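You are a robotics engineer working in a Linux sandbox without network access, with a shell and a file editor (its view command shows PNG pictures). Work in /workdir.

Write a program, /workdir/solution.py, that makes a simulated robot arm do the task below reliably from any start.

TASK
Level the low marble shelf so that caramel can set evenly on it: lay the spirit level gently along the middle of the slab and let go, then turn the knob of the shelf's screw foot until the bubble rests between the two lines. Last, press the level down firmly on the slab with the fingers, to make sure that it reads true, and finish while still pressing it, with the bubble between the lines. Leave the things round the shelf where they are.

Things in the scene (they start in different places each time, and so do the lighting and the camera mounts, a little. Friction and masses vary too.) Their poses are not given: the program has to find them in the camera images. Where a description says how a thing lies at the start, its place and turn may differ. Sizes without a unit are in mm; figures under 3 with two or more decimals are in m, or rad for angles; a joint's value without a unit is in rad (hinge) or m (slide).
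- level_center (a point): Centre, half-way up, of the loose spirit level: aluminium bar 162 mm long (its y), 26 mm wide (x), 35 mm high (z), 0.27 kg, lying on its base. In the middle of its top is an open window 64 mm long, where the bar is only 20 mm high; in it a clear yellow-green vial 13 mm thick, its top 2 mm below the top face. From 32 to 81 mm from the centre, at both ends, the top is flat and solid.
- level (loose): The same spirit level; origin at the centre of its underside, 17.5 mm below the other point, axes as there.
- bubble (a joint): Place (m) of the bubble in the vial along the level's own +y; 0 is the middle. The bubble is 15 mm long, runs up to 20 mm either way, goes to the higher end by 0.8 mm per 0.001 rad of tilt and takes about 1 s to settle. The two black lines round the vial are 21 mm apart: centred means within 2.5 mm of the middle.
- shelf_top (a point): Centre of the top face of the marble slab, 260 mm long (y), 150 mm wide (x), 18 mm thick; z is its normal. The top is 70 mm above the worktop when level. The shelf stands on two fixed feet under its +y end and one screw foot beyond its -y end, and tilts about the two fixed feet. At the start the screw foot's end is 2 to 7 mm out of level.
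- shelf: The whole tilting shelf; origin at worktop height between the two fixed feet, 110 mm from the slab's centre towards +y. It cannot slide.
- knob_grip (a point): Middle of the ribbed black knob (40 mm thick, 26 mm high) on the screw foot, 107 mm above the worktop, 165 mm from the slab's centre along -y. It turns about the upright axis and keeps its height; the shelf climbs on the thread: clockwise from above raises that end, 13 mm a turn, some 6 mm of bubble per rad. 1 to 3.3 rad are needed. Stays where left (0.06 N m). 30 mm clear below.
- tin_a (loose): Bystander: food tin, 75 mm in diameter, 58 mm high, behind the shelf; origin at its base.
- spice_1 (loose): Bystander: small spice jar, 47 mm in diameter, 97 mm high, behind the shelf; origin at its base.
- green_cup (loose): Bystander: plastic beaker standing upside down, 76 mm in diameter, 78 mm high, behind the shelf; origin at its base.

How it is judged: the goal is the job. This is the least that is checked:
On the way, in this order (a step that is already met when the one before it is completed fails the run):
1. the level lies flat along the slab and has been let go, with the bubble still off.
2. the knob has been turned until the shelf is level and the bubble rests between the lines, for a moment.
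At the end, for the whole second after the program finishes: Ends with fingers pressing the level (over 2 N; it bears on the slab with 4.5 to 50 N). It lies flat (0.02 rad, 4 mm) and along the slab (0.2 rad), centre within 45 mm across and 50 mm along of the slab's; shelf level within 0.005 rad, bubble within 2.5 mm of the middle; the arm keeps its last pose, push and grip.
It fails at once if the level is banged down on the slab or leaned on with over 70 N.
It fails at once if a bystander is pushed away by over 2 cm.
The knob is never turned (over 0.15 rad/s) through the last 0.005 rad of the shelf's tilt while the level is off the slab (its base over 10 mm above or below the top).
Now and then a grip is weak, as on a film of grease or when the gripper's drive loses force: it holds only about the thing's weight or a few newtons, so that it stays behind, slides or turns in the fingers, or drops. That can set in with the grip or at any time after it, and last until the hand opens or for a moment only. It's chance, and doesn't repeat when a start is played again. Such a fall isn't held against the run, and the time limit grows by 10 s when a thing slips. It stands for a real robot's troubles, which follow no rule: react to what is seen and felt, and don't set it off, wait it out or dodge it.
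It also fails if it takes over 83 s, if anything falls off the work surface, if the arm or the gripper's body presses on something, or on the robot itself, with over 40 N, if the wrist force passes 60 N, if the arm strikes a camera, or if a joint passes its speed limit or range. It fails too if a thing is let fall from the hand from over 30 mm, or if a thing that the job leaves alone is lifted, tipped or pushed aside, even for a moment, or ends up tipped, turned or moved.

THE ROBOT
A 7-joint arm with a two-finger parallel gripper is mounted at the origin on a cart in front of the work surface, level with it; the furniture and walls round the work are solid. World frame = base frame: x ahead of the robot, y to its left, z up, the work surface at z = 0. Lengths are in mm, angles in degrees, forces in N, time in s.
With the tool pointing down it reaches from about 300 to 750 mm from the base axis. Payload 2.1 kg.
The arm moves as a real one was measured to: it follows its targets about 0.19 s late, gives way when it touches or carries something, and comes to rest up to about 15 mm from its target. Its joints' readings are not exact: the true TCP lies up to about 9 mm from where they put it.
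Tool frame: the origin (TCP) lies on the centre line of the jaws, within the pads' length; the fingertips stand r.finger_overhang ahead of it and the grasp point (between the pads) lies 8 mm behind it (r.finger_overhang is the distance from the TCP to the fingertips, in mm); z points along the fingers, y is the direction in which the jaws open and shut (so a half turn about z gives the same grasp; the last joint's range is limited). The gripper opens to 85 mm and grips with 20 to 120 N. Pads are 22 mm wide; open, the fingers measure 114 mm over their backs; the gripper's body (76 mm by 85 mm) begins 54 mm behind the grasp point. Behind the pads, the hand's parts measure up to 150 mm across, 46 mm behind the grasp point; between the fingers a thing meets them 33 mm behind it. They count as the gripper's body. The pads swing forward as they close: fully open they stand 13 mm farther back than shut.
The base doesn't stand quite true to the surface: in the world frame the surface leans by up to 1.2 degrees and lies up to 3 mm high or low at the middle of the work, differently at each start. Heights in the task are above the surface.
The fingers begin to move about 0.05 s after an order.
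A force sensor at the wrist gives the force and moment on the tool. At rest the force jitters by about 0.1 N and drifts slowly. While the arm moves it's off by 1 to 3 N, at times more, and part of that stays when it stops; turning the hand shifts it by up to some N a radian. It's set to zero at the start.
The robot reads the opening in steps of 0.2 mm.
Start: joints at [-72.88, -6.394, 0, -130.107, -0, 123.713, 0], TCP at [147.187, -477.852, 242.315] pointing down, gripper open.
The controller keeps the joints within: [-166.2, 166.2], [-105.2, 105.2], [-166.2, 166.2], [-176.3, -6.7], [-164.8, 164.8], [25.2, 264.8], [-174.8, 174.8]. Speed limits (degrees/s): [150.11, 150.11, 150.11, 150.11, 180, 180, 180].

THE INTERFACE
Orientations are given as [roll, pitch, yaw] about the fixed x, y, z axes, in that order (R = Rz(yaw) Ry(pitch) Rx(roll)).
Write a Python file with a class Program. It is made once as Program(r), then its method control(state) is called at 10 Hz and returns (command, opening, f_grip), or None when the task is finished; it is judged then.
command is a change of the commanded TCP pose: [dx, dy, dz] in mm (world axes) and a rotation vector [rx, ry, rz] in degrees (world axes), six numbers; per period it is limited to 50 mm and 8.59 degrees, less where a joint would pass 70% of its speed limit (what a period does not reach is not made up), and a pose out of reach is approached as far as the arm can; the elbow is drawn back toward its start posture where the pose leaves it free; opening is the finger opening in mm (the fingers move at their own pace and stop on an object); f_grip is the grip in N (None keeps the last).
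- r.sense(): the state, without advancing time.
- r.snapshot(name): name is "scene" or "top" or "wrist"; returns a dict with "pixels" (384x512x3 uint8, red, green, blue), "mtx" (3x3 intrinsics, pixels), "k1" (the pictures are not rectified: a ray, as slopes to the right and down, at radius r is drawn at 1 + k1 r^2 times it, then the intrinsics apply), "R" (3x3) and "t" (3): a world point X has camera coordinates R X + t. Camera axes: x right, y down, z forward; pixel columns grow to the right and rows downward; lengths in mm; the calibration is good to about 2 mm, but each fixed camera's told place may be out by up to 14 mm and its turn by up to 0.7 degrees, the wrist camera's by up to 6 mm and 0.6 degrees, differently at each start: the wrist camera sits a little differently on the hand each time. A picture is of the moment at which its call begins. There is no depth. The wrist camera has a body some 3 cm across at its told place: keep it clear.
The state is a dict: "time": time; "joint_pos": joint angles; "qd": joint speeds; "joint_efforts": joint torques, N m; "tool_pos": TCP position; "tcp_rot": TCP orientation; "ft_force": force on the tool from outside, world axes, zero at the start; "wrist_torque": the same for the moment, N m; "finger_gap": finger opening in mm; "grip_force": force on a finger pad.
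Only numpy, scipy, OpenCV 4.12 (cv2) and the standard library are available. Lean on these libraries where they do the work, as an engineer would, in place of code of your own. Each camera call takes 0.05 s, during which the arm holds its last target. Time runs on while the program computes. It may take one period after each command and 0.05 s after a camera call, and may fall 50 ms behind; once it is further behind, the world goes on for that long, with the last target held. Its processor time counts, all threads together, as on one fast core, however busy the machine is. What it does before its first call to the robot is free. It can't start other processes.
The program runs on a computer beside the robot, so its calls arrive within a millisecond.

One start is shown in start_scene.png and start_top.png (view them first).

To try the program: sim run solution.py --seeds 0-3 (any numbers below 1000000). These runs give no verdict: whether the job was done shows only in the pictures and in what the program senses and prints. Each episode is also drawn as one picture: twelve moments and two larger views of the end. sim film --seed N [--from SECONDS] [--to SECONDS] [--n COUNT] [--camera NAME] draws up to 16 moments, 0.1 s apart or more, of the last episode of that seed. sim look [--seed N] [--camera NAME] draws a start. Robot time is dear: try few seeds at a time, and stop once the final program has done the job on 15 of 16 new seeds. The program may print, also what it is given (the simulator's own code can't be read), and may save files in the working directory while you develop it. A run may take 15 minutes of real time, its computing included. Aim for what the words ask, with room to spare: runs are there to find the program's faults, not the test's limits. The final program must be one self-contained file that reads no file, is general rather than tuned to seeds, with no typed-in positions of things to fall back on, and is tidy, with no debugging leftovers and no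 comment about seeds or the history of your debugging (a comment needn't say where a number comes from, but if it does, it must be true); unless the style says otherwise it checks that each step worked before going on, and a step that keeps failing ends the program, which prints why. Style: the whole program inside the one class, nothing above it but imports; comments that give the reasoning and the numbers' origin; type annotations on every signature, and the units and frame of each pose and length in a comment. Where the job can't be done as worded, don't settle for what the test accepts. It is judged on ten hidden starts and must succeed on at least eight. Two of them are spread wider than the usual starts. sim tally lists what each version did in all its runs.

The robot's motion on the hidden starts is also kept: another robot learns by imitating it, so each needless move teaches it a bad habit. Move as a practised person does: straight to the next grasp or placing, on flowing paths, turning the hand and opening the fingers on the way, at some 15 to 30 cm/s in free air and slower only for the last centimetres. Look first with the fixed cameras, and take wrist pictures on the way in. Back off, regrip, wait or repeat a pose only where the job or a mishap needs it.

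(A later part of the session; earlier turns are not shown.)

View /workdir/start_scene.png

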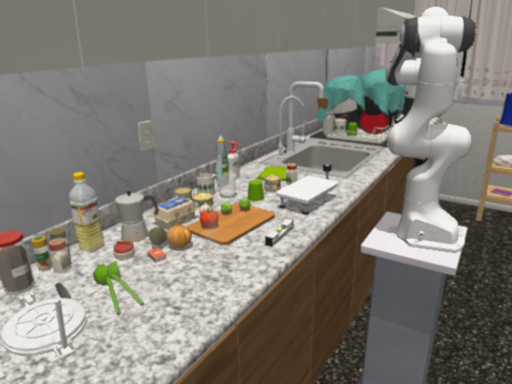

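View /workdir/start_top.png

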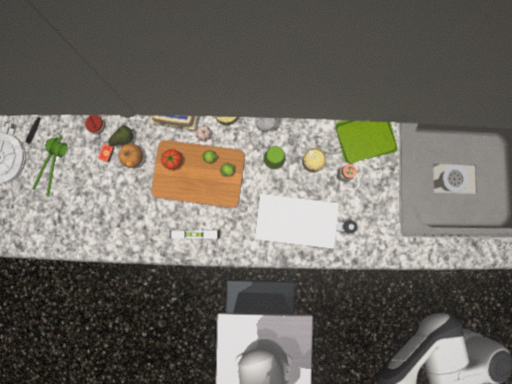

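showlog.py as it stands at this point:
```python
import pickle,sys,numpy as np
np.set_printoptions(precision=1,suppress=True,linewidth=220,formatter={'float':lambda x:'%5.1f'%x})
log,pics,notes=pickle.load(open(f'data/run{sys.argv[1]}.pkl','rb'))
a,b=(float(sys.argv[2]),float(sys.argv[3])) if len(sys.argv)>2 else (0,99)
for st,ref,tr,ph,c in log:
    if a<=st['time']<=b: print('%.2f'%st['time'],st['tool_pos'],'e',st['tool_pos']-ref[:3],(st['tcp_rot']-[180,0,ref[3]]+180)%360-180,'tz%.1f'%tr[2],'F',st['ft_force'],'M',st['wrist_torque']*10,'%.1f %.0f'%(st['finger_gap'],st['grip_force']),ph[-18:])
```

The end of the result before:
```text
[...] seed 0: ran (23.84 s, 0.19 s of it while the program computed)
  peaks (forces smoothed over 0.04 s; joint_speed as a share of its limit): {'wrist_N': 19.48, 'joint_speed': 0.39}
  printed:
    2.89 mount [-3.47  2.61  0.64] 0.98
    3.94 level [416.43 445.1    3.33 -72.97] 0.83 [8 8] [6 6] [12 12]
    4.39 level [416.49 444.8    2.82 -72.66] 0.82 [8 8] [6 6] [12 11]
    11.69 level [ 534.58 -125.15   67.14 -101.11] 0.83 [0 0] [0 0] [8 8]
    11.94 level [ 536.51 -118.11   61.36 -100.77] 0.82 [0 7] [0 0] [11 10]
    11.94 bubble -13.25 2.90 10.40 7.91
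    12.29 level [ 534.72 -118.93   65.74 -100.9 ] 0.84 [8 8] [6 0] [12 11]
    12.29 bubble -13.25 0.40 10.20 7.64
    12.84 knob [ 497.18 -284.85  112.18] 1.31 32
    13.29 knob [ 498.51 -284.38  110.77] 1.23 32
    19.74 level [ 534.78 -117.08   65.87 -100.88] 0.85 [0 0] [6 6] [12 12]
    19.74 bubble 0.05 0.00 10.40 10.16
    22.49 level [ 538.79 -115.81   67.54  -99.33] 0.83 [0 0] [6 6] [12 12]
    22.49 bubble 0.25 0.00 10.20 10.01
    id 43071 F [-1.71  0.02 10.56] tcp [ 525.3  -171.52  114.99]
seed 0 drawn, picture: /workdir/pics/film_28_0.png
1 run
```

```bash
cd /workdir; python3 showlog.py 43071 3.5 30 | cut -c1-175
```

View /workdir/pics/film_28_0.png

```text
3.54 [408.9 338.2 180.1] e [-11.1   2.6   4.4] [  0.5  -1.3   0.6] tz0.5 F [  0.5  -0.0  -2.0] M [  0.8   0.1  -0.0] 50.1 0 proach_level/until
3.64 [410.3 366.4 175.3] e [ -9.7   3.8   5.1] [  0.7  -0.6   0.6] tz0.4 F [ -1.3   0.1  -1.6] M [  0.5  -0.1  -0.0] 50.1 0 proach_level/until
3.74 [412.0 393.0 169.4] e [ -8.0   3.5   4.6] [  0.9   0.1   0.5] tz0.3 F [ -0.1  -0.3   0.0] M [  0.6  -0.2  -0.0] 50.1 0 proach_level/until
3.84 [412.8 416.3 161.9] e [ -7.2   2.1   2.7] [  0.8   0.8   0.4] tz0.2 F [  1.1   1.2   0.6] M [  0.7  -0.3   0.1] 50.1 0 proach_level/until
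3.94 [412.8 433.9 153.6] e [ -7.2   0.1  -0.2] [  0.5   1.1   0.3] tz0.4 F [ -0.4   1.6  -1.1] M [  0.8  -0.2  -0.0] 50.1 0 proach_level/until
4.09 [413.1 448.4 142.0] e [ -6.9  -2.1  -3.7] [ -0.1   1.3   0.3] tz0.8 F [  0.1   0.4  -0.1] M [  0.6  -0.3  -0.1] 50.1 0 proach_level/until
4.19 [414.2 450.8 136.5] e [ -5.8  -3.3  -4.6] [ -0.3   1.1   0.2] tz1.4 F [  0.5  -0.1  -0.0] M [  0.5  -0.4   0.0] 50.1 0 proach_level/until
4.29 [415.8 449.1 131.9] e [ -4.0  -4.9  -5.3] [ -0.5   0.7   0.0] tz1.8 F [ -0.0   0.5   0.1] M [  0.3  -0.7   0.0] 50.1 0 proach_level/until
4.39 [417.0 446.1 127.6] e [ -2.1  -6.1  -5.0] [ -0.6   0.1  -0.5] tz2.0 F [ -0.4   0.7   0.0] M [  0.2  -0.6   0.1] 50.1 0 proach_level/until
4.54 [417.6 442.5 119.4] e [  0.2  -5.2  -1.8] [ -0.8  -0.7  -1.1] tz2.1 F [  0.5   0.6  -0.0] M [  0.2  -0.4  -0.1] 50.1 0 proach_level/until
4.64 [417.6 442.1 110.8] e [  1.0  -3.6   1.1] [ -0.9  -0.7  -1.4] tz2.1 F [  0.9   0.3   0.7] M [  0.3  -0.5   0.1] 50.1 0 proach_level/until
4.74 [417.1 441.7  96.9] e [  0.7  -3.4   1.0] [ -0.9  -0.6  -1.4] tz2.0 F [  0.3  -0.7   0.8] M [  0.3  -0.4  -0.0] 50.1 0 proach_level/until
4.84 [416.5 441.2  80.5] e [ -0.0  -3.8  -0.8] [ -1.0  -0.5  -1.3] tz2.1 F [ -0.1  -0.4  -0.1] M [  0.4  -0.5   0.1] 50.1 0 proach_level/until
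4.94 [415.9 441.1  64.0] e [ -0.6  -3.8  -2.7] [ -1.1  -0.5  -1.3] tz2.2 F [  1.0   0.2   0.7] M [  0.3  -0.6  -0.0] 50.1 0 proach_level/until
5.04 [415.5 441.1  48.8] e [ -1.0  -3.8  -3.4] [ -1.2  -0.4  -1.3] tz2.4 F [ -0.1  -0.4  -1.0] M [  0.4  -0.7   0.0] 50.1 0 proach_level/until
5.14 [414.9 440.9  36.0] e [ -1.6  -3.9  -3.2] [ -1.2  -0.4  -1.2] tz2.8 F [ -1.5  -0.5  -2.3] M [  0.3  -0.5   0.0] 50.1 0 proach_level/until
5.24 [414.6 440.7  26.7] e [ -1.9  -4.1  -2.3] [ -1.1  -0.4  -1.0] tz3.2 F [  0.3  -0.8  -0.3] M [  0.4  -0.4  -0.0] 50.1 0 proach_level/until
5.34 [415.0 440.7  21.4] e [ -1.5  -4.1  -1.2] [ -0.9  -0.6  -0.8] tz3.4 F [  0.0   0.1  -0.5] M [  0.4  -0.4   0.0] 50.1 0 proach_level/until
5.44 [416.0 440.9  19.6] e [ -0.5  -3.9   0.1] [ -0.6  -0.7  -0.5] tz3.3 F [ -0.1   0.0   0.3] M [  0.2  -0.4   0.0] 50.1 0 proach_level/until
5.54 [416.9 441.7  19.0] e [  0.4  -3.1   0.1] [ -0.2  -0.8  -0.2] tz3.3 F [ -0.0   0.1   0.3] M [  0.3  -0.4  -0.0] 50.1 0 roach_level/settle
5.64 [417.2 442.6  18.3] e [  0.8  -2.2  -0.5] [ -0.0  -0.7  -0.0] tz3.4 F [ -0.3   0.1  -0.0] M [  0.4  -0.3  -0.0] 50.1 0 roach_level/settle
5.74 [417.4 443.4  17.7] e [  0.9  -1.4  -1.1] [  0.1  -0.6   0.1] tz3.4 F [  0.2  -0.1   0.4] M [  0.4  -0.3   0.1] 50.1 0 close_on
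5.84 [417.4 444.1  17.2] e [  0.9  -0.7  -1.7] [  0.1  -0.5   0.1] tz3.4 F [  0.2  -0.0  -0.2] M [  0.4  -0.3   0.0] 44.1 0 close_on
5.94 [417.5 444.4  16.6] e [  1.0  -0.4  -2.2] [  0.1  -0.4   0.2] tz3.4 F [ -3.3  -1.0   5.9] M [ -3.4  11.6  -0.2] 29.2 3 close_on
6.04 [418.2 444.8  17.1] e [  1.7   0.0  -1.7] [  0.1  -0.3   0.2] tz3.4 F [  0.6   0.4  -1.7] M [  0.7  -0.7   0.0] 25.3 35 close_on
6.14 [418.1 444.6  16.7] e [  1.6  -0.2  -2.1] [  0.1  -0.4   0.2] tz3.8 F [ -0.3  -0.5   1.6] M [ -1.3  -0.1   0.0] 25.3 37 lay_level
6.24 [418.2 444.6  16.8] e [  1.7  -0.2  -2.0] [  0.0  -0.4   0.2] tz4.1 F [ -0.3  -0.3   0.9] M [ -1.2  -0.1  -0.1] 25.3 37 lay_level
6.34 [418.2 444.6  16.8] e [  1.7  -0.2  -2.0] [  0.0  -0.4   0.2] tz4.3 F [  0.1  -0.3  -0.4] M [ -0.8  -0.8  -0.1] 25.3 36 lay_level
6.49 [417.9 444.9  17.2] e [  1.4   0.1  -3.0] [ -0.1  -0.3   0.1] tz4.4 F [ -0.4  -0.1  -3.5] M [ -0.2  -0.3   0.0] 25.3 35 lay_level
6.59 [418.5 447.2  21.5] e [  2.0   2.4  -5.2] [  0.1   0.1   0.1] tz4.5 F [ -0.7  -0.5  -4.8] M [ -0.3   0.0  -0.0] 25.3 35 lay_level
6.69 [420.8 450.2  34.5] e [  4.3   5.4  -6.3] [  0.5   0.6   0.1] tz4.6 F [  1.9   0.4  -3.3] M [  0.3  -0.4  -0.0] 25.3 35 lay_level
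6.84 [424.4 450.9  67.8] e [  7.9   6.3  -6.1] [  0.9   0.7  -0.0] tz4.7 F [  0.9  -0.1  -1.4] M [  0.5  -0.4  -0.0] 25.3 35 lay_level
6.94 [426.7 448.4  92.5] e [  9.6   6.5  -6.0] [  1.0   0.6  -0.1] tz4.9 F [ -0.3   1.4  -1.7] M [  0.8   0.3   0.1] 25.3 35 lay_level
7.04 [430.4 440.6 116.7] e [ 11.7   6.5  -3.3] [  1.2   0.5  -0.2] tz4.9 F [ -0.1   0.8  -0.5] M [  1.4   0.1  -0.0] 25.3 35 lay_level
7.19 [437.1 416.0 139.1] e [ 13.4   6.3  -0.2] [  1.5   0.3  -0.2] tz4.9 F [ -0.3   1.3   0.6] M [  0.7   0.1   0.0] 25.3 35 lay_level
7.29 [441.2 392.2 142.5] e [ 12.7   5.9  -0.9] [  1.1   0.0  -0.1] tz4.9 F [ -1.2   1.3  -2.0] M [  1.7   0.3  -0.1] 25.3 35 lay_level
7.39 [446.0 360.3 140.7] e [ 12.1   0.1  -3.1] [  0.3  -0.4  -0.2] tz5.0 F [ -0.8   1.2   0.2] M [  0.4  -0.3  -0.0] 25.3 35 lay_level
7.54 [454.2 314.0 137.8] e [ 12.2  -6.5  -6.0] [ -0.6  -0.9  -0.3] tz5.0 F [  0.8  -0.0  -3.0] M [ -0.8  -1.0   0.1] 25.3 35 lay_level
7.64 [458.6 288.6 137.2] e [ 11.1  -5.5  -6.7] [ -0.7  -0.9  -0.2] tz5.1 F [ -0.6   0.2  -2.9] M [  1.0  -0.6  -0.0] 25.3 35 lay_level
7.74 [463.5 260.6 137.1] e [ 10.6  -7.0  -6.7] [ -0.8  -0.9  -0.3] tz5.2 F [ -0.5   0.9  -2.3] M [  0.5  -0.7  -0.0] 25.3 35 lay_level
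7.89 [470.6 219.4 138.0] e [  9.5  -8.6  -5.8] [ -0.8  -0.8  -0.3] tz5.3 F [  1.1   0.5  -1.5] M [ -0.5  -1.0   0.1] 25.3 35 lay_level
7.99 [474.4 195.0 138.8] e [  7.9  -6.5  -5.0] [ -0.8  -0.8  -0.2] tz5.4 F [ -1.9  -0.0  -2.5] M [  1.2  -0.4  -0.0] 25.3 35 lay_level
8.09 [479.2 167.1 139.2] e [  7.3  -7.9  -4.7] [ -0.9  -0.8  -0.3] tz5.4 F [ -0.3   0.8  -1.7] M [  0.4  -0.7   0.1] 25.3 35 lay_level
8.24 [486.3 125.7 139.7] e [  6.2  -9.7  -4.2] [ -0.9  -0.7  -0.3] tz5.5 F [  0.7  -0.4  -1.9] M [ -0.7  -0.9   0.0] 25.3 35 lay_level
8.34 [490.3 101.5 139.9] e [  4.8  -7.4  -3.9] [ -0.9  -0.6  -0.2] tz5.5 F [ -0.5  -0.2  -0.9] M [  0.9  -0.5  -0.1] 25.3 35 lay_level
8.44 [495.1  74.1 140.1] e [  4.1  -8.4  -3.7] [ -0.9  -0.6  -0.3] tz5.6 F [ -0.5  -0.6  -2.5] M [  0.1  -1.2   0.1] 25.3 35 lay_level
8.59 [499.9  33.1 140.3] e [  0.8  -9.7  -3.5] [ -0.8  -0.4  -0.3] tz5.6 F [  0.6  -0.9  -3.3] M [ -1.0  -1.1   0.1] 25.3 35 lay_level
8.69 [501.7   9.5 141.1] e [ -2.8  -6.8  -2.8] [ -0.8  -0.3  -0.2] tz5.7 F [ -0.1   0.2  -2.9] M [  0.5  -0.5   0.0] 25.3 35 lay_level
8.79 [505.2 -16.9 143.2] e [ -4.8  -6.8  -0.6] [ -0.4  -0.1  -0.3] tz5.7 F [  1.6   0.3  -2.4] M [ -0.1  -0.4   0.0] 25.3 35 lay_level
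8.94 [511.8 -56.1 145.6] e [ -6.3  -6.3   1.8] [  0.1   0.1  -0.2] tz5.6 F [ -1.0  -1.9  -2.3] M [ -1.7  -0.6   0.1] 25.3 35 lay_level
9.04 [515.5 -76.6 144.7] e [ -7.8  -1.8   1.7] [  0.3   0.2  -0.1] tz5.5 F [ -0.2  -0.8  -0.7] M [ -0.5  -0.4   0.0] 25.3 35 lay_level
9.14 [518.5 -94.8 140.7] e [ -9.0   0.6   1.1] [  0.1   0.3   0.0] tz5.5 F [  1.2  -1.2  -1.0] M [ -1.6  -0.8  -0.0] 25.3 35 lay_level
9.29 [520.8 -111.5 129.4] e [-10.5   2.6   0.3] [ -0.4   0.3   0.2] tz5.5 F [  0.7  -1.3  -2.7] M [ -1.6  -0.7  -0.0] 25.3 35 y_level/touch_down
9.39 [522.3 -115.2 120.6] e [-10.1   3.6   0.5] [ -0.6   0.2   0.2] tz5.4 F [ -0.3  -1.0  -1.7] M [ -1.1  -0.8   0.0] 25.3 35 y_level/touch_down
9.49 [523.4 -115.3 111.6] e [ -9.1   4.4  -0.2] [ -0.7   0.1   0.2] tz5.4 F [ -0.4  -0.2  -2.2] M [ -0.6  -0.7  -0.1] 25.3 35 y_level/touch_down
9.59 [524.6 -114.2 104.6] e [ -7.9   5.5  -1.4] [ -0.8   0.0   0.3] tz5.7 F [  1.2  -0.2  -2.2] M [ -0.3  -0.8   0.0] 25.3 35 y_level/touch_down
9.69 [526.1 -113.5 100.3] e [ -6.4   6.2  -2.1] [ -0.7  -0.0   0.4] tz6.0 F [  0.6   0.0  -2.6] M [ -0.2  -0.8   0.0] 25.3 35 y_level/touch_down
9.79 [527.8 -113.9  98.1] e [ -4.7   5.8  -1.7] [ -0.6  -0.0   0.4] tz6.3 F [  0.2   0.2  -2.4] M [ -0.2  -0.7  -0.0] 25.3 35 y_level/touch_down
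9.89 [529.2 -115.0  96.8] e [ -3.3   4.7  -0.6] [ -0.5  -0.0   0.3] tz6.4 F [ -0.0  -0.0  -2.4] M [ -0.4  -0.7  -0.0] 25.3 35 y_level/touch_down
9.99 [530.2 -116.3  95.4] e [ -2.3   3.4   0.6] [ -0.3   0.0   0.2] tz6.3 F [ -0.0   0.5  -2.5] M [ -0.5  -0.6  -0.0] 25.3 35 y_level/touch_down
10.09 [530.9 -117.4  93.7] e [ -1.6   2.3   1.3] [ -0.2   0.1   0.1] tz6.1 F [  0.6  -0.0  -2.1] M [ -0.4  -0.6   0.1] 25.3 35 y_level/touch_down
10.19 [531.4 -118.1  91.4] e [ -1.1   1.6   1.6] [ -0.1   0.1  -0.0] tz5.8 F [  0.3   0.5  -2.1] M [ -0.5  -0.6   0.0] 25.3 35 y_level/touch_down
10.29 [531.7 -118.5  88.7] e [ -0.8   1.2   1.4] [ -0.1   0.1  -0.0] tz5.6 F [  0.4  -0.4  -2.1] M [ -0.5  -0.5  -0.1] 25.3 35 y_level/touch_down
10.39 [531.9 -118.7  85.9] e [ -0.6   1.0   1.1] [ -0.1   0.1  -0.1] tz5.4 F [  0.4   0.1  -2.5] M [ -0.3  -0.6  -0.1] 25.3 35 y_level/touch_down
10.49 [532.1 -118.7  83.0] e [ -0.3   1.0   0.7] [ -0.0   0.1  -0.1] tz5.3 F [  0.6  -0.4  -2.3] M [ -0.4  -0.5   0.1] 25.3 35 y_level/touch_down
10.59 [532.3 -118.7  80.2] e [ -0.2   1.0   0.4] [ -0.0   0.2  -0.1] tz5.2 F [  0.5   0.0  -2.1] M [ -0.4  -0.4  -0.0] 25.3 35 y_level/touch_down
10.69 [533.5 -118.9  79.7] e [  1.0   0.8   2.4] [  0.1   0.2  -0.1] tz4.8 F [  1.0  -0.2  -1.1] M [ -0.5  -0.8  -0.0] 25.3 35 y_level/touch_down
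10.79 [534.2 -119.1  79.5] e [  1.7   0.6   4.7] [  0.2   0.3  -0.1] tz4.1 F [ -0.6  -0.4   1.6] M [ -1.4   1.6  -0.0] 25.3 36 y_level/touch_down
10.89 [534.8 -119.2  79.5] e [  2.3   0.5   9.3] [  0.3   0.4  -0.2] tz4.1 F [ -0.5  -0.1   4.0] M [ -1.4   3.4  -0.1] 25.3 36 lay_level/push
10.99 [535.3 -119.3  79.5] e [  2.8   0.4   9.3] [  0.5   0.4  -0.2] tz4.1 F [ -0.8   0.0   4.6] M [ -1.7   3.8   0.0] 25.3 36 lay_level/push
11.09 [535.5 -119.3  79.5] e [  3.0   0.4   9.4] [  0.5   0.5  -0.2] tz4.1 F [ -0.3  -0.2   3.4] M [ -2.7   2.8   0.0] 25.3 36 lay_level/push
11.19 [535.6 -119.3  79.5] e [  3.1   0.4   9.4] [  0.5   0.5  -0.3] tz4.1 F [ -0.5  -0.1   3.5] M [ -3.2   2.9  -0.0] 25.3 36 lay_level/release
11.29 [535.6 -119.3  79.2] e [  3.1   0.5   9.1] [  0.5   0.6  -0.3] tz2.4 F [  0.1  -0.4   0.4] M [ -0.6  -0.3   0.1] 31.3 0 turn_knob/until
11.39 [535.3 -118.7  77.1] e [  2.8   1.0   7.0] [  0.4   0.7  -0.2] tz1.3 F [  0.3  -0.2   0.1] M [ -0.4  -0.4  -0.0] 46.0 0 turn_knob/until
11.49 [535.0 -118.2  74.9] e [  2.5   1.5   4.9] [  0.3   0.7  -0.2] tz0.8 F [  0.3   0.1  -0.9] M [ -0.4  -0.5   0.1] 60.7 0 turn_knob/until
11.59 [534.9 -117.9  74.4] e [  2.4   1.8   4.0] [  0.2   0.7  -0.2] tz0.5 F [ -0.1   0.2  -0.1] M [ -0.3   0.0  -0.0] 64.0 0 turn_knob/until
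11.69 [537.6 -118.8  76.7] e [  5.1   0.9   2.1] [  0.6   0.6  -0.0] tz0.5 F [  0.0  -0.8  -0.1] M [ -0.3  -0.2  -0.1] 64.0 0 turn_knob/until
11.84 [543.1 -120.6  89.3] e [ 10.6  -0.9  -4.8] [  1.2   0.5   0.3] tz0.7 F [  0.2  -0.5  -0.3] M [ -0.3  -0.6  -0.0] 64.0 0 turn_knob/until
11.94 [544.5 -122.5 103.8] e [ 12.1  -2.1  -9.4] [  1.2   0.5   0.4] tz1.1 F [  1.8  -0.0  -1.0] M [  0.1  -0.2   0.0] 64.0 0 turn_knob/until
12.09 [544.2 -131.2 130.7] e [ 13.5  -3.3  -7.4] [  1.5   0.6  -0.1] tz1.3 F [  1.6   0.7   0.5] M [  0.1  -0.5  -0.1] 64.0 0 turn_knob/until
12.19 [541.2 -141.8 142.1] e [ 12.8  -2.7  -4.3] [  1.8   0.6  -0.2] tz1.4 F [  0.6   0.5   1.3] M [  0.9  -0.4  -0.0] 64.0 0 turn_knob/until
12.29 [535.6 -159.7 146.6] e [ 10.6  -4.6  -1.9] [  1.8   0.6  -0.3] tz1.4 F [  0.6   1.0   0.2] M [  0.2  -0.2  -0.0] 64.0 0 turn_knob/until
12.44 [524.7 -191.6 147.1] e [  6.0  -7.1  -1.5] [  1.7   0.4  -0.4] tz1.5 F [ -1.1  -0.0   0.8] M [ -0.7   0.1   0.1] 64.0 0 turn_knob/until
12.54 [518.3 -210.7 147.6] e [  3.9  -6.0  -1.0] [  1.6   0.2  -0.1] tz1.5 F [  0.5   1.7   0.6] M [ -0.1   0.1   0.1] 64.0 0 turn_knob/until
12.64 [512.5 -231.5 148.4] e [  2.4  -6.5  -0.1] [  1.6  -0.0   0.8] tz1.5 F [ -0.6   0.4   0.4] M [ -0.4  -0.1  -0.0] 64.0 0 turn_knob/until
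12.74 [507.5 -250.9 148.9] e [  1.6  -6.4   0.4] [  1.6  -0.2   1.7] tz1.5 F [ -0.3  -1.2   0.9] M [ -0.7   0.1   0.1] 64.0 0 turn_knob/until
12.84 [503.7 -266.3 148.9] e [  1.3  -5.5   0.4] [  1.5  -0.4   2.3] tz1.5 F [ -1.0  -0.4   0.4] M [ -0.8   0.1  -0.0] 64.0 0 turn_knob/until
12.99 [500.5 -280.1 148.2] e [  1.4  -3.7  -0.3] [  1.3  -0.6   1.2] tz1.5 F [ -0.2  -1.7   0.1] M [ -1.0   0.2  -0.1] 64.0 0 turn_knob/until
13.09 [500.7 -282.1 147.5] e [  2.5  -1.5  -1.0] [  1.2  -0.6   0.4] tz1.6 F [  0.6   0.1   0.0] M [ -0.3   0.2  -0.0] 64.0 0 turn_knob/until
13.19 [501.5 -281.4 146.1] e [  3.6   0.5  -1.9] [  1.1  -0.5  -0.2] tz1.8 F [  0.2   0.4   0.6] M [  0.2  -0.0   0.1] 64.0 0 turn_knob/until
13.29 [501.2 -280.3 142.9] e [  3.6   2.6  -2.4] [  0.9  -0.3  -1.0] tz2.0 F [  0.4   0.2  -0.3] M [  0.1  -0.1   0.1] 64.0 0 turn_knob/until
13.44 [498.6 -279.2 134.4] e [  1.3   5.3  -1.6] [  0.4   0.3  -1.5] tz2.1 F [ -0.4   0.8   0.9] M [  0.0  -0.0  -0.0] 64.0 0 turn_knob/until
13.54 [496.9 -279.0 127.1] e [ -0.3   5.9   0.3] [  0.0   0.7  -1.2] tz2.1 F [ -0.3   1.0   0.2] M [ -0.1   0.0  -0.0] 64.0 0 turn_knob/until
13.64 [496.8 -279.3 117.8] e [ -0.6   5.5   0.9] [ -0.2   0.8  -0.9] tz2.0 F [ -0.7   0.2  -0.3] M [ -0.3  -0.3  -0.0] 64.0 0 turn_knob/until
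13.74 [497.0 -279.4 108.4] e [ -0.9   5.2   0.7] [ -0.3   0.9  -0.7] tz1.9 F [ -0.7   0.3   0.0] M [ -0.2  -0.3   0.0] 64.0 0 turn_knob/until
13.84 [497.3 -279.5 101.3] e [ -1.2   4.9  -0.1] [ -0.4   0.9  -0.6] tz1.9 F [ -0.5  -0.2  -0.2] M [ -0.1  -0.3   0.0] 64.0 0 turn_knob/until
13.94 [497.6 -279.9  97.7] e [ -0.9   4.5  -0.8] [ -0.4   0.9  -0.5] tz2.1 F [ -0.5   0.1  -0.4] M [  0.1  -0.2   0.0] 64.0 0 turn_knob/until
14.04 [498.2 -280.6  97.1] e [ -0.4   3.8  -0.6] [ -0.3   0.8  -0.4] tz2.2 F [ -0.3   0.6  -0.0] M [  0.1  -0.0   0.1] 64.0 0 turn_knob/settle
14.14 [498.9 -281.8  97.8] e [  0.4   2.6   0.0] [ -0.1   0.6  -0.3] tz2.2 F [ -0.0   0.4  -0.1] M [ -0.0  -0.1  -0.1] 64.0 0 turn_knob/settle
14.24 [499.4 -282.9  98.3] e [  0.9   1.5   0.5] [ -0.1   0.5  -0.3] tz2.1 F [ -0.1   0.1   0.0] M [ -0.1  -0.1  -0.0] 64.0 0 turn_knob/settle
14.34 [499.7 -283.7  98.5] e [  1.2   0.6   0.7] [ -0.0   0.3  -0.2] tz2.1 F [ -0.1   0.2   0.2] M [ -0.2  -0.1   0.1] 64.0 0 turn_knob/close_on
14.44 [499.8 -284.3  98.6] e [  1.3   0.1   0.8] [  0.0   0.2  -0.1] tz2.1 F [ -0.0   0.2  -0.3] M [ -0.0  -0.2   0.1] 58.2 0 turn_knob/close_on
14.54 [499.9 -284.6  98.6] e [  1.4  -0.2   0.9] [  0.0   0.2  -0.1] tz2.1 F [ -0.0   0.1  -0.0] M [ -0.1  -0.1  -0.0] 43.3 0 turn_knob/close_on
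14.64 [498.8 -285.2  99.1] e [  0.3  -0.8   1.3] [ -0.2   0.2   0.1] tz2.1 F [ -3.1   2.8   2.1] M [  6.9   9.2  -0.2] 39.1 42 turn_knob/close_on
14.74 [498.8 -285.2  99.1] e [  0.3  -0.8   1.3] [ -0.2   0.2   0.1] tz2.0 F [ -3.5   1.9   3.3] M [  3.9  12.0  -0.0] 39.1 42 turn_knob/until
14.84 [498.8 -285.2  99.1] e [  0.3  -0.8   1.3] [ -0.1   0.2   0.1] tz1.8 F [ -3.6   1.9   3.9] M [  4.0  12.5  -0.1] 39.1 42 turn_knob/until
14.94 [498.8 -285.2  99.1] e [  0.3  -0.8   1.3] [ -0.1   0.2   0.1] tz1.7 F [ -3.6   2.0   4.2] M [  4.2  12.6   0.1] 39.1 42 turn_knob/until
15.04 [498.8 -285.2  99.1] e [  0.3  -0.8   1.3] [ -0.1   0.2   0.1] tz1.6 F [ -3.6   2.5   4.4] M [  5.7  12.2   1.0] 39.1 42 turn_knob/until
15.14 [498.8 -285.2  99.1] e [  0.3  -0.9   1.3] [ -0.1   0.2  -0.2] tz1.5 F [ -5.9   2.9   5.7] M [  6.4  16.8   1.4] 39.1 42 turn_knob/until
15.24 [498.6 -285.3  99.0] e [  0.1  -0.9   1.3] [ -0.1   0.2  -0.8] tz1.4 F [ -6.3   3.1   6.4] M [  6.5  20.1   1.6] 39.1 42 turn_knob/until
15.34 [498.1 -285.5  99.0] e [ -0.4  -1.1   1.3] [ -0.2   0.2  -1.3] tz1.3 F [ -7.2   3.3   6.2] M [  9.1  18.9   1.5] 39.1 42 turn_knob/until
15.44 [497.6 -285.6  99.0] e [ -0.9  -1.2   1.3] [ -0.2   0.2  -1.3] tz1.3 F [ -6.0   4.2   7.4] M [ 11.9  17.1   1.5] 39.1 42 turn_knob/until
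15.54 [496.9 -285.7  99.1] e [ -1.6  -1.3   1.3] [ -0.3   0.1  -0.9] tz1.2 F [ -7.3   3.9   6.8] M [ 12.4  16.0   1.5] 39.1 42 turn_knob/until
15.64 [496.3 -285.6  99.1] e [ -2.2  -1.2   1.3] [ -0.4  -0.0  -0.5] tz1.1 F [ -6.6   3.6   6.9] M [ 12.0  15.5   1.6] 39.1 42 turn_knob/until
15.74 [495.6 -285.5  99.1] e [ -2.9  -1.1   1.3] [ -0.4  -0.1  -0.3] tz1.0 F [ -6.7   4.5   7.6] M [ 11.7  15.8   1.7] 39.1 42 turn_knob/until
15.84 [494.9 -285.4  99.1] e [ -3.6  -1.0   1.4] [ -0.4  -0.1  -0.2] tz1.0 F [ -8.0   5.2   7.0] M [ 11.5  16.2   1.7] 39.1 42 turn_knob/until
15.94 [494.3 -285.1  99.2] e [ -4.2  -0.7   1.4] [ -0.4  -0.2  -0.2] tz0.9 F [ -8.9   5.0   7.1] M [ 11.0  17.0   1.8] 39.1 42 turn_knob/until
16.04 [493.7 -284.8  99.2] e [ -4.9  -0.4   1.4] [ -0.4  -0.2  -0.1] tz0.8 F [ -8.8   4.4   7.9] M [ 10.6  18.1   1.8] 39.1 43 turn_knob/until
16.14 [493.1 -284.4  99.2] e [ -5.4   0.0   1.5] [ -0.4  -0.3  -0.1] tz0.7 F [ -9.3   5.4   7.6] M [ 10.3  19.2   1.8] 39.1 43 turn_knob/until
16.24 [492.6 -283.9  99.3] e [ -5.9   0.5   1.5] [ -0.4  -0.4  -0.0] tz0.7 F [ -9.7   5.0   7.8] M [ 10.3  20.8   1.9] 39.1 43 turn_knob/until
16.34 [492.1 -283.4  99.3] e [ -6.4   1.0   1.5] [ -0.4  -0.4  -0.0] tz0.6 F [-10.2   5.1   8.5] M [ 10.4  22.4   1.9] 39.1 43 turn_knob/until
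16.44 [491.8 -282.8  99.3] e [ -6.7   1.6   1.6] [ -0.3  -0.5   0.0] tz0.5 F [-12.4   5.0   9.0] M [ 10.9  24.3   1.9] 39.1 43 turn_knob/until
16.54 [491.5 -282.2  99.4] e [ -7.0   2.2   1.6] [ -0.3  -0.5   0.0] tz0.4 F [-12.0   6.5   9.0] M [ 11.0  25.4   2.0] 39.1 43 turn_knob/until
16.64 [491.3 -281.6  99.4] e [ -7.3   2.8   1.6] [ -0.3  -0.6   0.1] tz0.3 F [-11.5   6.7   9.8] M [ 11.0  26.7   2.0] 39.1 43 turn_knob/until
16.74 [491.1 -280.9  99.4] e [ -7.4   3.5   1.7] [ -0.3  -0.6   0.2] tz0.2 F [-11.8   7.0   9.5] M [ 11.0  27.6   1.8] 39.1 43 turn_knob/until
16.84 [491.1 -280.3  99.5] e [ -7.5   4.1   1.7] [ -0.2  -0.7   0.7] tz0.1 F [-11.0   6.7   9.3] M [ 11.0  28.1   1.9] 39.1 43 turn_knob/until
16.94 [491.1 -279.7  99.5] e [ -7.4   4.7   1.7] [ -0.2  -0.7   1.5] tz-0.1 F [-11.6   6.0   8.9] M [ 11.3  28.8   1.8] 39.1 43 turn_knob/until
17.04 [491.1 -279.3  99.5] e [ -7.4   5.1   1.7] [ -0.2  -0.8   2.3] tz-0.2 F [-12.1   6.4  11.1] M [ 12.7  29.9   1.7] 39.1 43 turn_knob/until
17.14 [491.1 -279.1  99.5] e [ -7.4   5.3   1.7] [ -0.2  -0.8   2.8] tz-0.4 F [-11.7   8.0  10.7] M [ 14.5  29.7   1.7] 39.1 43 turn_knob/until
17.24 [491.2 -279.0  99.5] e [ -7.3   5.4   1.7] [ -0.2  -0.8   2.9] tz-0.6 F [-11.9   8.0  10.7] M [ 16.2  29.7   1.6] 39.1 43 turn_knob/until
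17.34 [491.2 -278.9  99.5] e [ -7.3   5.5   1.8] [ -0.2  -0.8   2.4] tz-0.8 F [-12.3   8.2  10.6] M [ 16.7  30.6   1.7] 39.1 43 turn_knob/release
17.44 [492.5 -279.7  99.2] e [ -6.0   4.7   1.4] [ -0.1  -0.6   1.8] tz-1.0 F [ -0.5  -1.4  -1.1] M [ -1.1   1.0   0.1] 44.9 0 urn_to_level/until
17.54 [498.0 -283.7  98.9] e [ -0.5   0.6   1.2] [  0.3   0.1   1.3] tz-1.2 F [  0.7  -0.7  -0.7] M [ -1.5  -0.2   0.1] 59.6 0 urn_to_level/until
17.64 [501.4 -286.8  98.2] e [  2.9  -2.4   0.5] [  0.5   0.4   0.9] tz-1.3 F [  1.1  -0.8  -0.6] M [ -1.6  -0.1   0.1] 61.9 0 urn_to_level/until
17.74 [503.8 -288.9  99.0] e [  5.3  -4.5   0.8] [  0.6   0.6   0.5] tz-1.3 F [  0.0  -1.5  -0.7] M [ -1.4   0.2   0.0] 62.1 0 urn_to_level/until
17.84 [507.5 -291.4 102.7] e [  9.0  -7.0  -0.4] [  0.7   1.1   0.2] tz-1.3 F [  0.8  -1.1  -0.3] M [ -1.4   0.2   0.0] 62.1 0 urn_to_level/until
17.94 [511.4 -293.1 109.4] e [ 12.9  -8.8  -5.2] [  0.7   1.5   0.0] tz-0.8 F [  0.5  -0.7   0.2] M [ -1.5   0.1   0.0] 62.1 0 urn_to_level/until
18.04 [513.6 -293.3 118.5] e [ 15.1  -8.9  -9.6] [  0.5   1.8  -0.1] tz0.5 F [  0.3  -1.6   0.2] M [ -1.4   0.1   0.1] 62.1 0 urn_to_level/until
18.14 [514.4 -292.0 126.8] e [ 15.9  -7.6 -10.4] [  0.3   1.9  -0.1] tz2.0 F [ -0.9  -1.7   0.4] M [ -1.4   0.6   0.1] 62.1 0 urn_to_level/until
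18.24 [514.5 -289.3 132.2] e [ 15.8  -5.8  -7.5] [  0.2   1.8   0.2] tz2.8 F [ -0.4  -2.5  -0.4] M [ -1.5   0.5   0.0] 56.1 0 urn_to_level/until
18.34 [515.0 -285.1 134.8] e [ 15.7  -4.1  -5.0] [  0.2   1.6   0.8] tz3.2 F [  0.3  -1.6   1.0] M [ -1.7   0.3  -0.1] 41.4 0 urn_to_level/until
18.44 [515.8 -279.1 135.4] e [ 15.4  -2.6  -4.4] [  0.2   1.3   1.3] tz3.5 F [ -0.5  -0.8   0.4] M [ -1.7   0.2   0.1] 26.3 0 urn_to_level/until
18.54 [516.7 -271.4 135.0] e [ 14.8  -1.4  -4.8] [  0.2   1.1   1.4] tz3.8 F [ -0.3  -1.4   0.9] M [ -1.5   0.1   0.0] 11.2 0 urn_to_level/until
18.64 [517.7 -262.7 134.6] e [ 14.0  -0.6  -5.2] [  0.2   0.9   1.1] tz4.1 F [  0.2  -0.1  -0.4] M [ -1.4   0.0   0.1] 0.2 0 urn_to_level/until
18.74 [518.7 -253.7 134.5] e [ 13.1   0.2  -5.2] [  0.2   0.7   0.8] tz4.4 F [  0.7  -1.4   1.4] M [ -1.2  -0.1   0.1] 0.0 0 urn_to_level/until
18.84 [519.7 -244.9 134.9] e [ 12.2   0.7  -4.8] [  0.1   0.7   0.6] tz4.6 F [ -0.1   0.6  -0.3] M [ -1.2  -0.3   0.1] 0.0 0 urn_to_level/until
18.94 [520.7 -236.3 135.5] e [ 11.3   1.1  -4.2] [  0.1   0.6   0.6] tz4.9 F [  1.1  -0.0   0.1] M [ -1.2  -0.3   0.1] 0.0 0 urn_to_level/until
19.04 [521.7 -227.8 136.1] e [ 10.4   1.3  -3.6] [  0.1   0.6   0.5] tz5.1 F [ -0.3  -1.2   0.3] M [ -1.0  -0.4  -0.0] 0.0 0 urn_to_level/until
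19.14 [522.7 -219.4 136.7] e [  9.5   1.5  -3.1] [  0.1   0.5   0.4] tz5.3 F [  0.1  -1.4   0.5] M [ -0.9  -0.5   0.1] 0.0 0 urn_to_level/until
19.24 [523.7 -211.0 137.1] e [  8.6   1.6  -2.7] [  0.1   0.5   0.4] tz5.4 F [ -0.8  -0.4   0.3] M [ -0.9  -0.4   0.0] 0.0 0 urn_to_level/until
19.34 [524.8 -202.6 137.4] e [  7.8   1.8  -2.4] [  0.1   0.4   0.4] tz5.6 F [  0.5  -1.1  -1.8] M [ -0.7  -0.5   0.0] 0.0 0 urn_to_level/until
19.44 [526.0 -194.4 137.7] e [  7.0   1.7  -2.1] [  0.1   0.4   0.1] tz5.8 F [  0.2   0.4  -0.5] M [ -0.5  -0.5  -0.0] 0.0 0 urn_to_level/until
19.54 [527.0 -187.0 138.0] e [  6.2   1.2  -1.8] [  0.1   0.4  -0.6] tz6.0 F [  0.4  -0.5   0.3] M [ -0.4  -0.5   0.0] 0.0 0 urn_to_level/until
19.64 [527.6 -181.2 138.3] e [  5.3   0.3  -1.5] [  0.1   0.4  -1.5] tz6.2 F [  0.5   0.8  -0.1] M [ -0.1  -0.4  -0.0] 0.0 0 urn_to_level/until
19.74 [527.7 -177.6 138.6] e [  4.2  -0.9  -1.2] [  0.1   0.4  -2.3] tz6.4 F [ -0.0   0.1   0.1] M [ -0.1  -0.5  -0.1] 0.0 0 press
19.89 [526.8 -176.0 138.9] e [  2.6  -2.7  -0.8] [  0.1   0.3  -2.6] tz6.5 F [  0.0  -0.3  -0.0] M [ -0.2  -0.5   0.0] 0.0 0 press
19.99 [526.0 -175.9 138.9] e [  1.7  -3.0  -0.9] [  0.0   0.2  -2.1] tz6.7 F [  0.7  -0.2   0.3] M [ -0.3  -0.5   0.1] 0.0 0 press
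20.09 [524.6 -175.6 137.7] e [  0.3  -2.8  -1.4] [ -0.1   0.2  -1.6] tz6.8 F [  0.9  -0.4   0.0] M [ -0.4  -0.6   0.0] 0.0 0 press
20.19 [522.0 -174.7 135.4] e [ -2.3  -2.5  -0.6] [ -0.4   0.2  -1.1] tz6.9 F [  0.5  -0.2   0.7] M [ -0.4  -0.7  -0.1] 0.0 0 press/touch_down
20.29 [519.1 -173.5 132.5] e [ -5.3  -2.0   1.9] [ -0.7   0.1  -0.9] tz6.7 F [  0.4   0.0   0.4] M [ -0.3  -0.6   0.0] 0.0 0 press/touch_down
20.39 [517.2 -172.7 129.5] e [ -7.2  -1.6   5.0] [ -0.8   0.1  -0.6] tz5.9 F [  0.4   0.2   0.3] M [ -0.2  -0.5   0.0] 0.0 0 press/touch_down
20.49 [516.4 -172.3 126.7] e [ -8.0  -1.2   6.7] [ -0.7   0.1  -0.5] tz4.7 F [ -0.1  -0.0  -0.0] M [ -0.2  -0.5   0.0] 0.0 0 press/touch_down
20.59 [516.6 -172.3 124.1] e [ -7.8  -1.2   6.7] [ -0.6   0.1  -0.4] tz3.6 F [  0.8  -0.1  -0.1] M [ -0.3  -0.6  -0.0] 0.0 0 press/touch_down
20.69 [517.4 -172.4 121.6] e [ -7.0  -1.3   5.9] [ -0.5   0.1  -0.3] tz2.6 F [  0.9  -0.0  -0.2] M [ -0.4  -0.5  -0.0] 0.0 0 press/touch_down
20.79 [518.5 -172.2 118.8] e [ -5.9  -1.1   4.9] [ -0.4   0.1  -0.2] tz1.7 F [  0.2  -0.4   0.1] M [ -0.3  -0.6   0.0] 0.0 0 press/touch_down
20.89 [519.6 -171.7 115.8] e [ -4.8  -0.7   3.7] [ -0.3   0.1  -0.1] tz1.1 F [  0.6  -0.5  -0.1] M [ -0.3  -0.4  -0.0] 0.0 0 press/touch_down
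20.99 [521.0 -171.7 115.1] e [ -3.4  -0.6   6.8] [ -0.0   0.0  -0.0] tz1.1 F [ -2.5  -0.5  10.6] M [ -1.0   7.3   0.0] 0.0 6 press/push
21.09 [521.8 -171.8 115.1] e [ -2.6  -0.7   8.1] [  0.1  -0.0   0.0] tz1.1 F [ -0.4  -0.3   4.3] M [ -0.9   2.6   0.2] -0.0 2 press/push
21.19 [522.0 -171.7 115.2] e [ -2.4  -0.6   9.5] [  0.1  -0.0   0.0] tz1.1 F [ -0.4  -0.6   3.4] M [ -1.6   1.9   0.2] -0.0 2 press/push
21.29 [522.1 -171.7 115.1] e [ -2.3  -0.6  10.8] [  0.2  -0.0   0.1] tz1.1 F [ -0.6  -0.3   4.0] M [ -1.3   2.6   0.3] -0.0 2 press/push
21.39 [522.3 -171.7 115.1] e [ -2.1  -0.6  12.0] [  0.2  -0.1   0.1] tz1.1 F [ -0.9  -0.3   4.9] M [ -1.4   2.9   0.3] 0.0 2 press/push
21.49 [522.7 -171.6 115.1] e [ -1.7  -0.5  13.2] [  0.3  -0.1   0.1] tz1.1 F [ -1.1  -0.4   5.5] M [ -1.2   3.3   0.3] 0.0 3 press/push
21.59 [523.0 -171.6 115.1] e [ -1.4  -0.5  14.2] [  0.3  -0.1   0.1] tz1.1 F [ -1.0  -0.4   6.1] M [ -1.2   3.6   0.4] 0.0 3 press/push
21.69 [523.4 -171.6 115.1] e [ -1.0  -0.5  15.2] [  0.4  -0.1   0.1] tz1.1 F [ -1.2  -0.3   7.0] M [ -1.2   3.8   0.3] 0.0 3 press/push
21.79 [523.7 -171.5 115.1] e [ -0.7  -0.4  16.1] [  0.5  -0.1   0.1] tz1.1 F [ -1.1  -0.1   7.5] M [ -1.3   4.1   0.5] 0.0 4 press/push
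21.89 [524.0 -171.5 115.1] e [ -0.4  -0.4  16.9] [  0.5  -0.1   0.1] tz1.1 F [ -1.2  -0.5   7.9] M [ -1.2   4.3   0.4] 0.0 4 press/push
21.99 [524.3 -171.5 115.0] e [ -0.1  -0.4  17.7] [  0.6  -0.1   0.1] tz1.1 F [ -1.3  -0.4   8.7] M [ -0.9   4.5   0.3] 0.0 4 press/push
22.09 [524.5 -171.5 115.0] e [  0.1  -0.4  18.4] [  0.6  -0.1   0.2] tz1.1 F [ -1.4  -0.3   9.2] M [ -0.7   4.7   0.4] 0.0 4 press/push
22.19 [524.7 -171.5 115.0] e [  0.3  -0.4  19.1] [  0.7  -0.1   0.2] tz1.1 F [ -1.4  -0.1   9.3] M [ -0.6   4.8   0.5] 0.0 5 press/push
22.29 [524.9 -171.5 115.0] e [  0.5  -0.4  19.7] [  0.7  -0.1   0.2] tz1.1 F [ -1.6  -0.1   9.7] M [ -0.4   5.2   0.4] 0.0 5 press/push
22.39 [525.1 -171.5 115.0] e [  0.7  -0.4  20.3] [  0.7  -0.2   0.2] tz1.1 F [ -1.6   0.0  10.1] M [ -0.3   5.1   0.5] 0.0 5 press/push
22.49 [525.3 -171.5 115.0] e [  0.9  -0.4  20.3] [  0.8  -0.2   0.2] tz1.1 F [ -1.7   0.0  10.6] M [  0.0   5.3   0.5] 0.0 5
```

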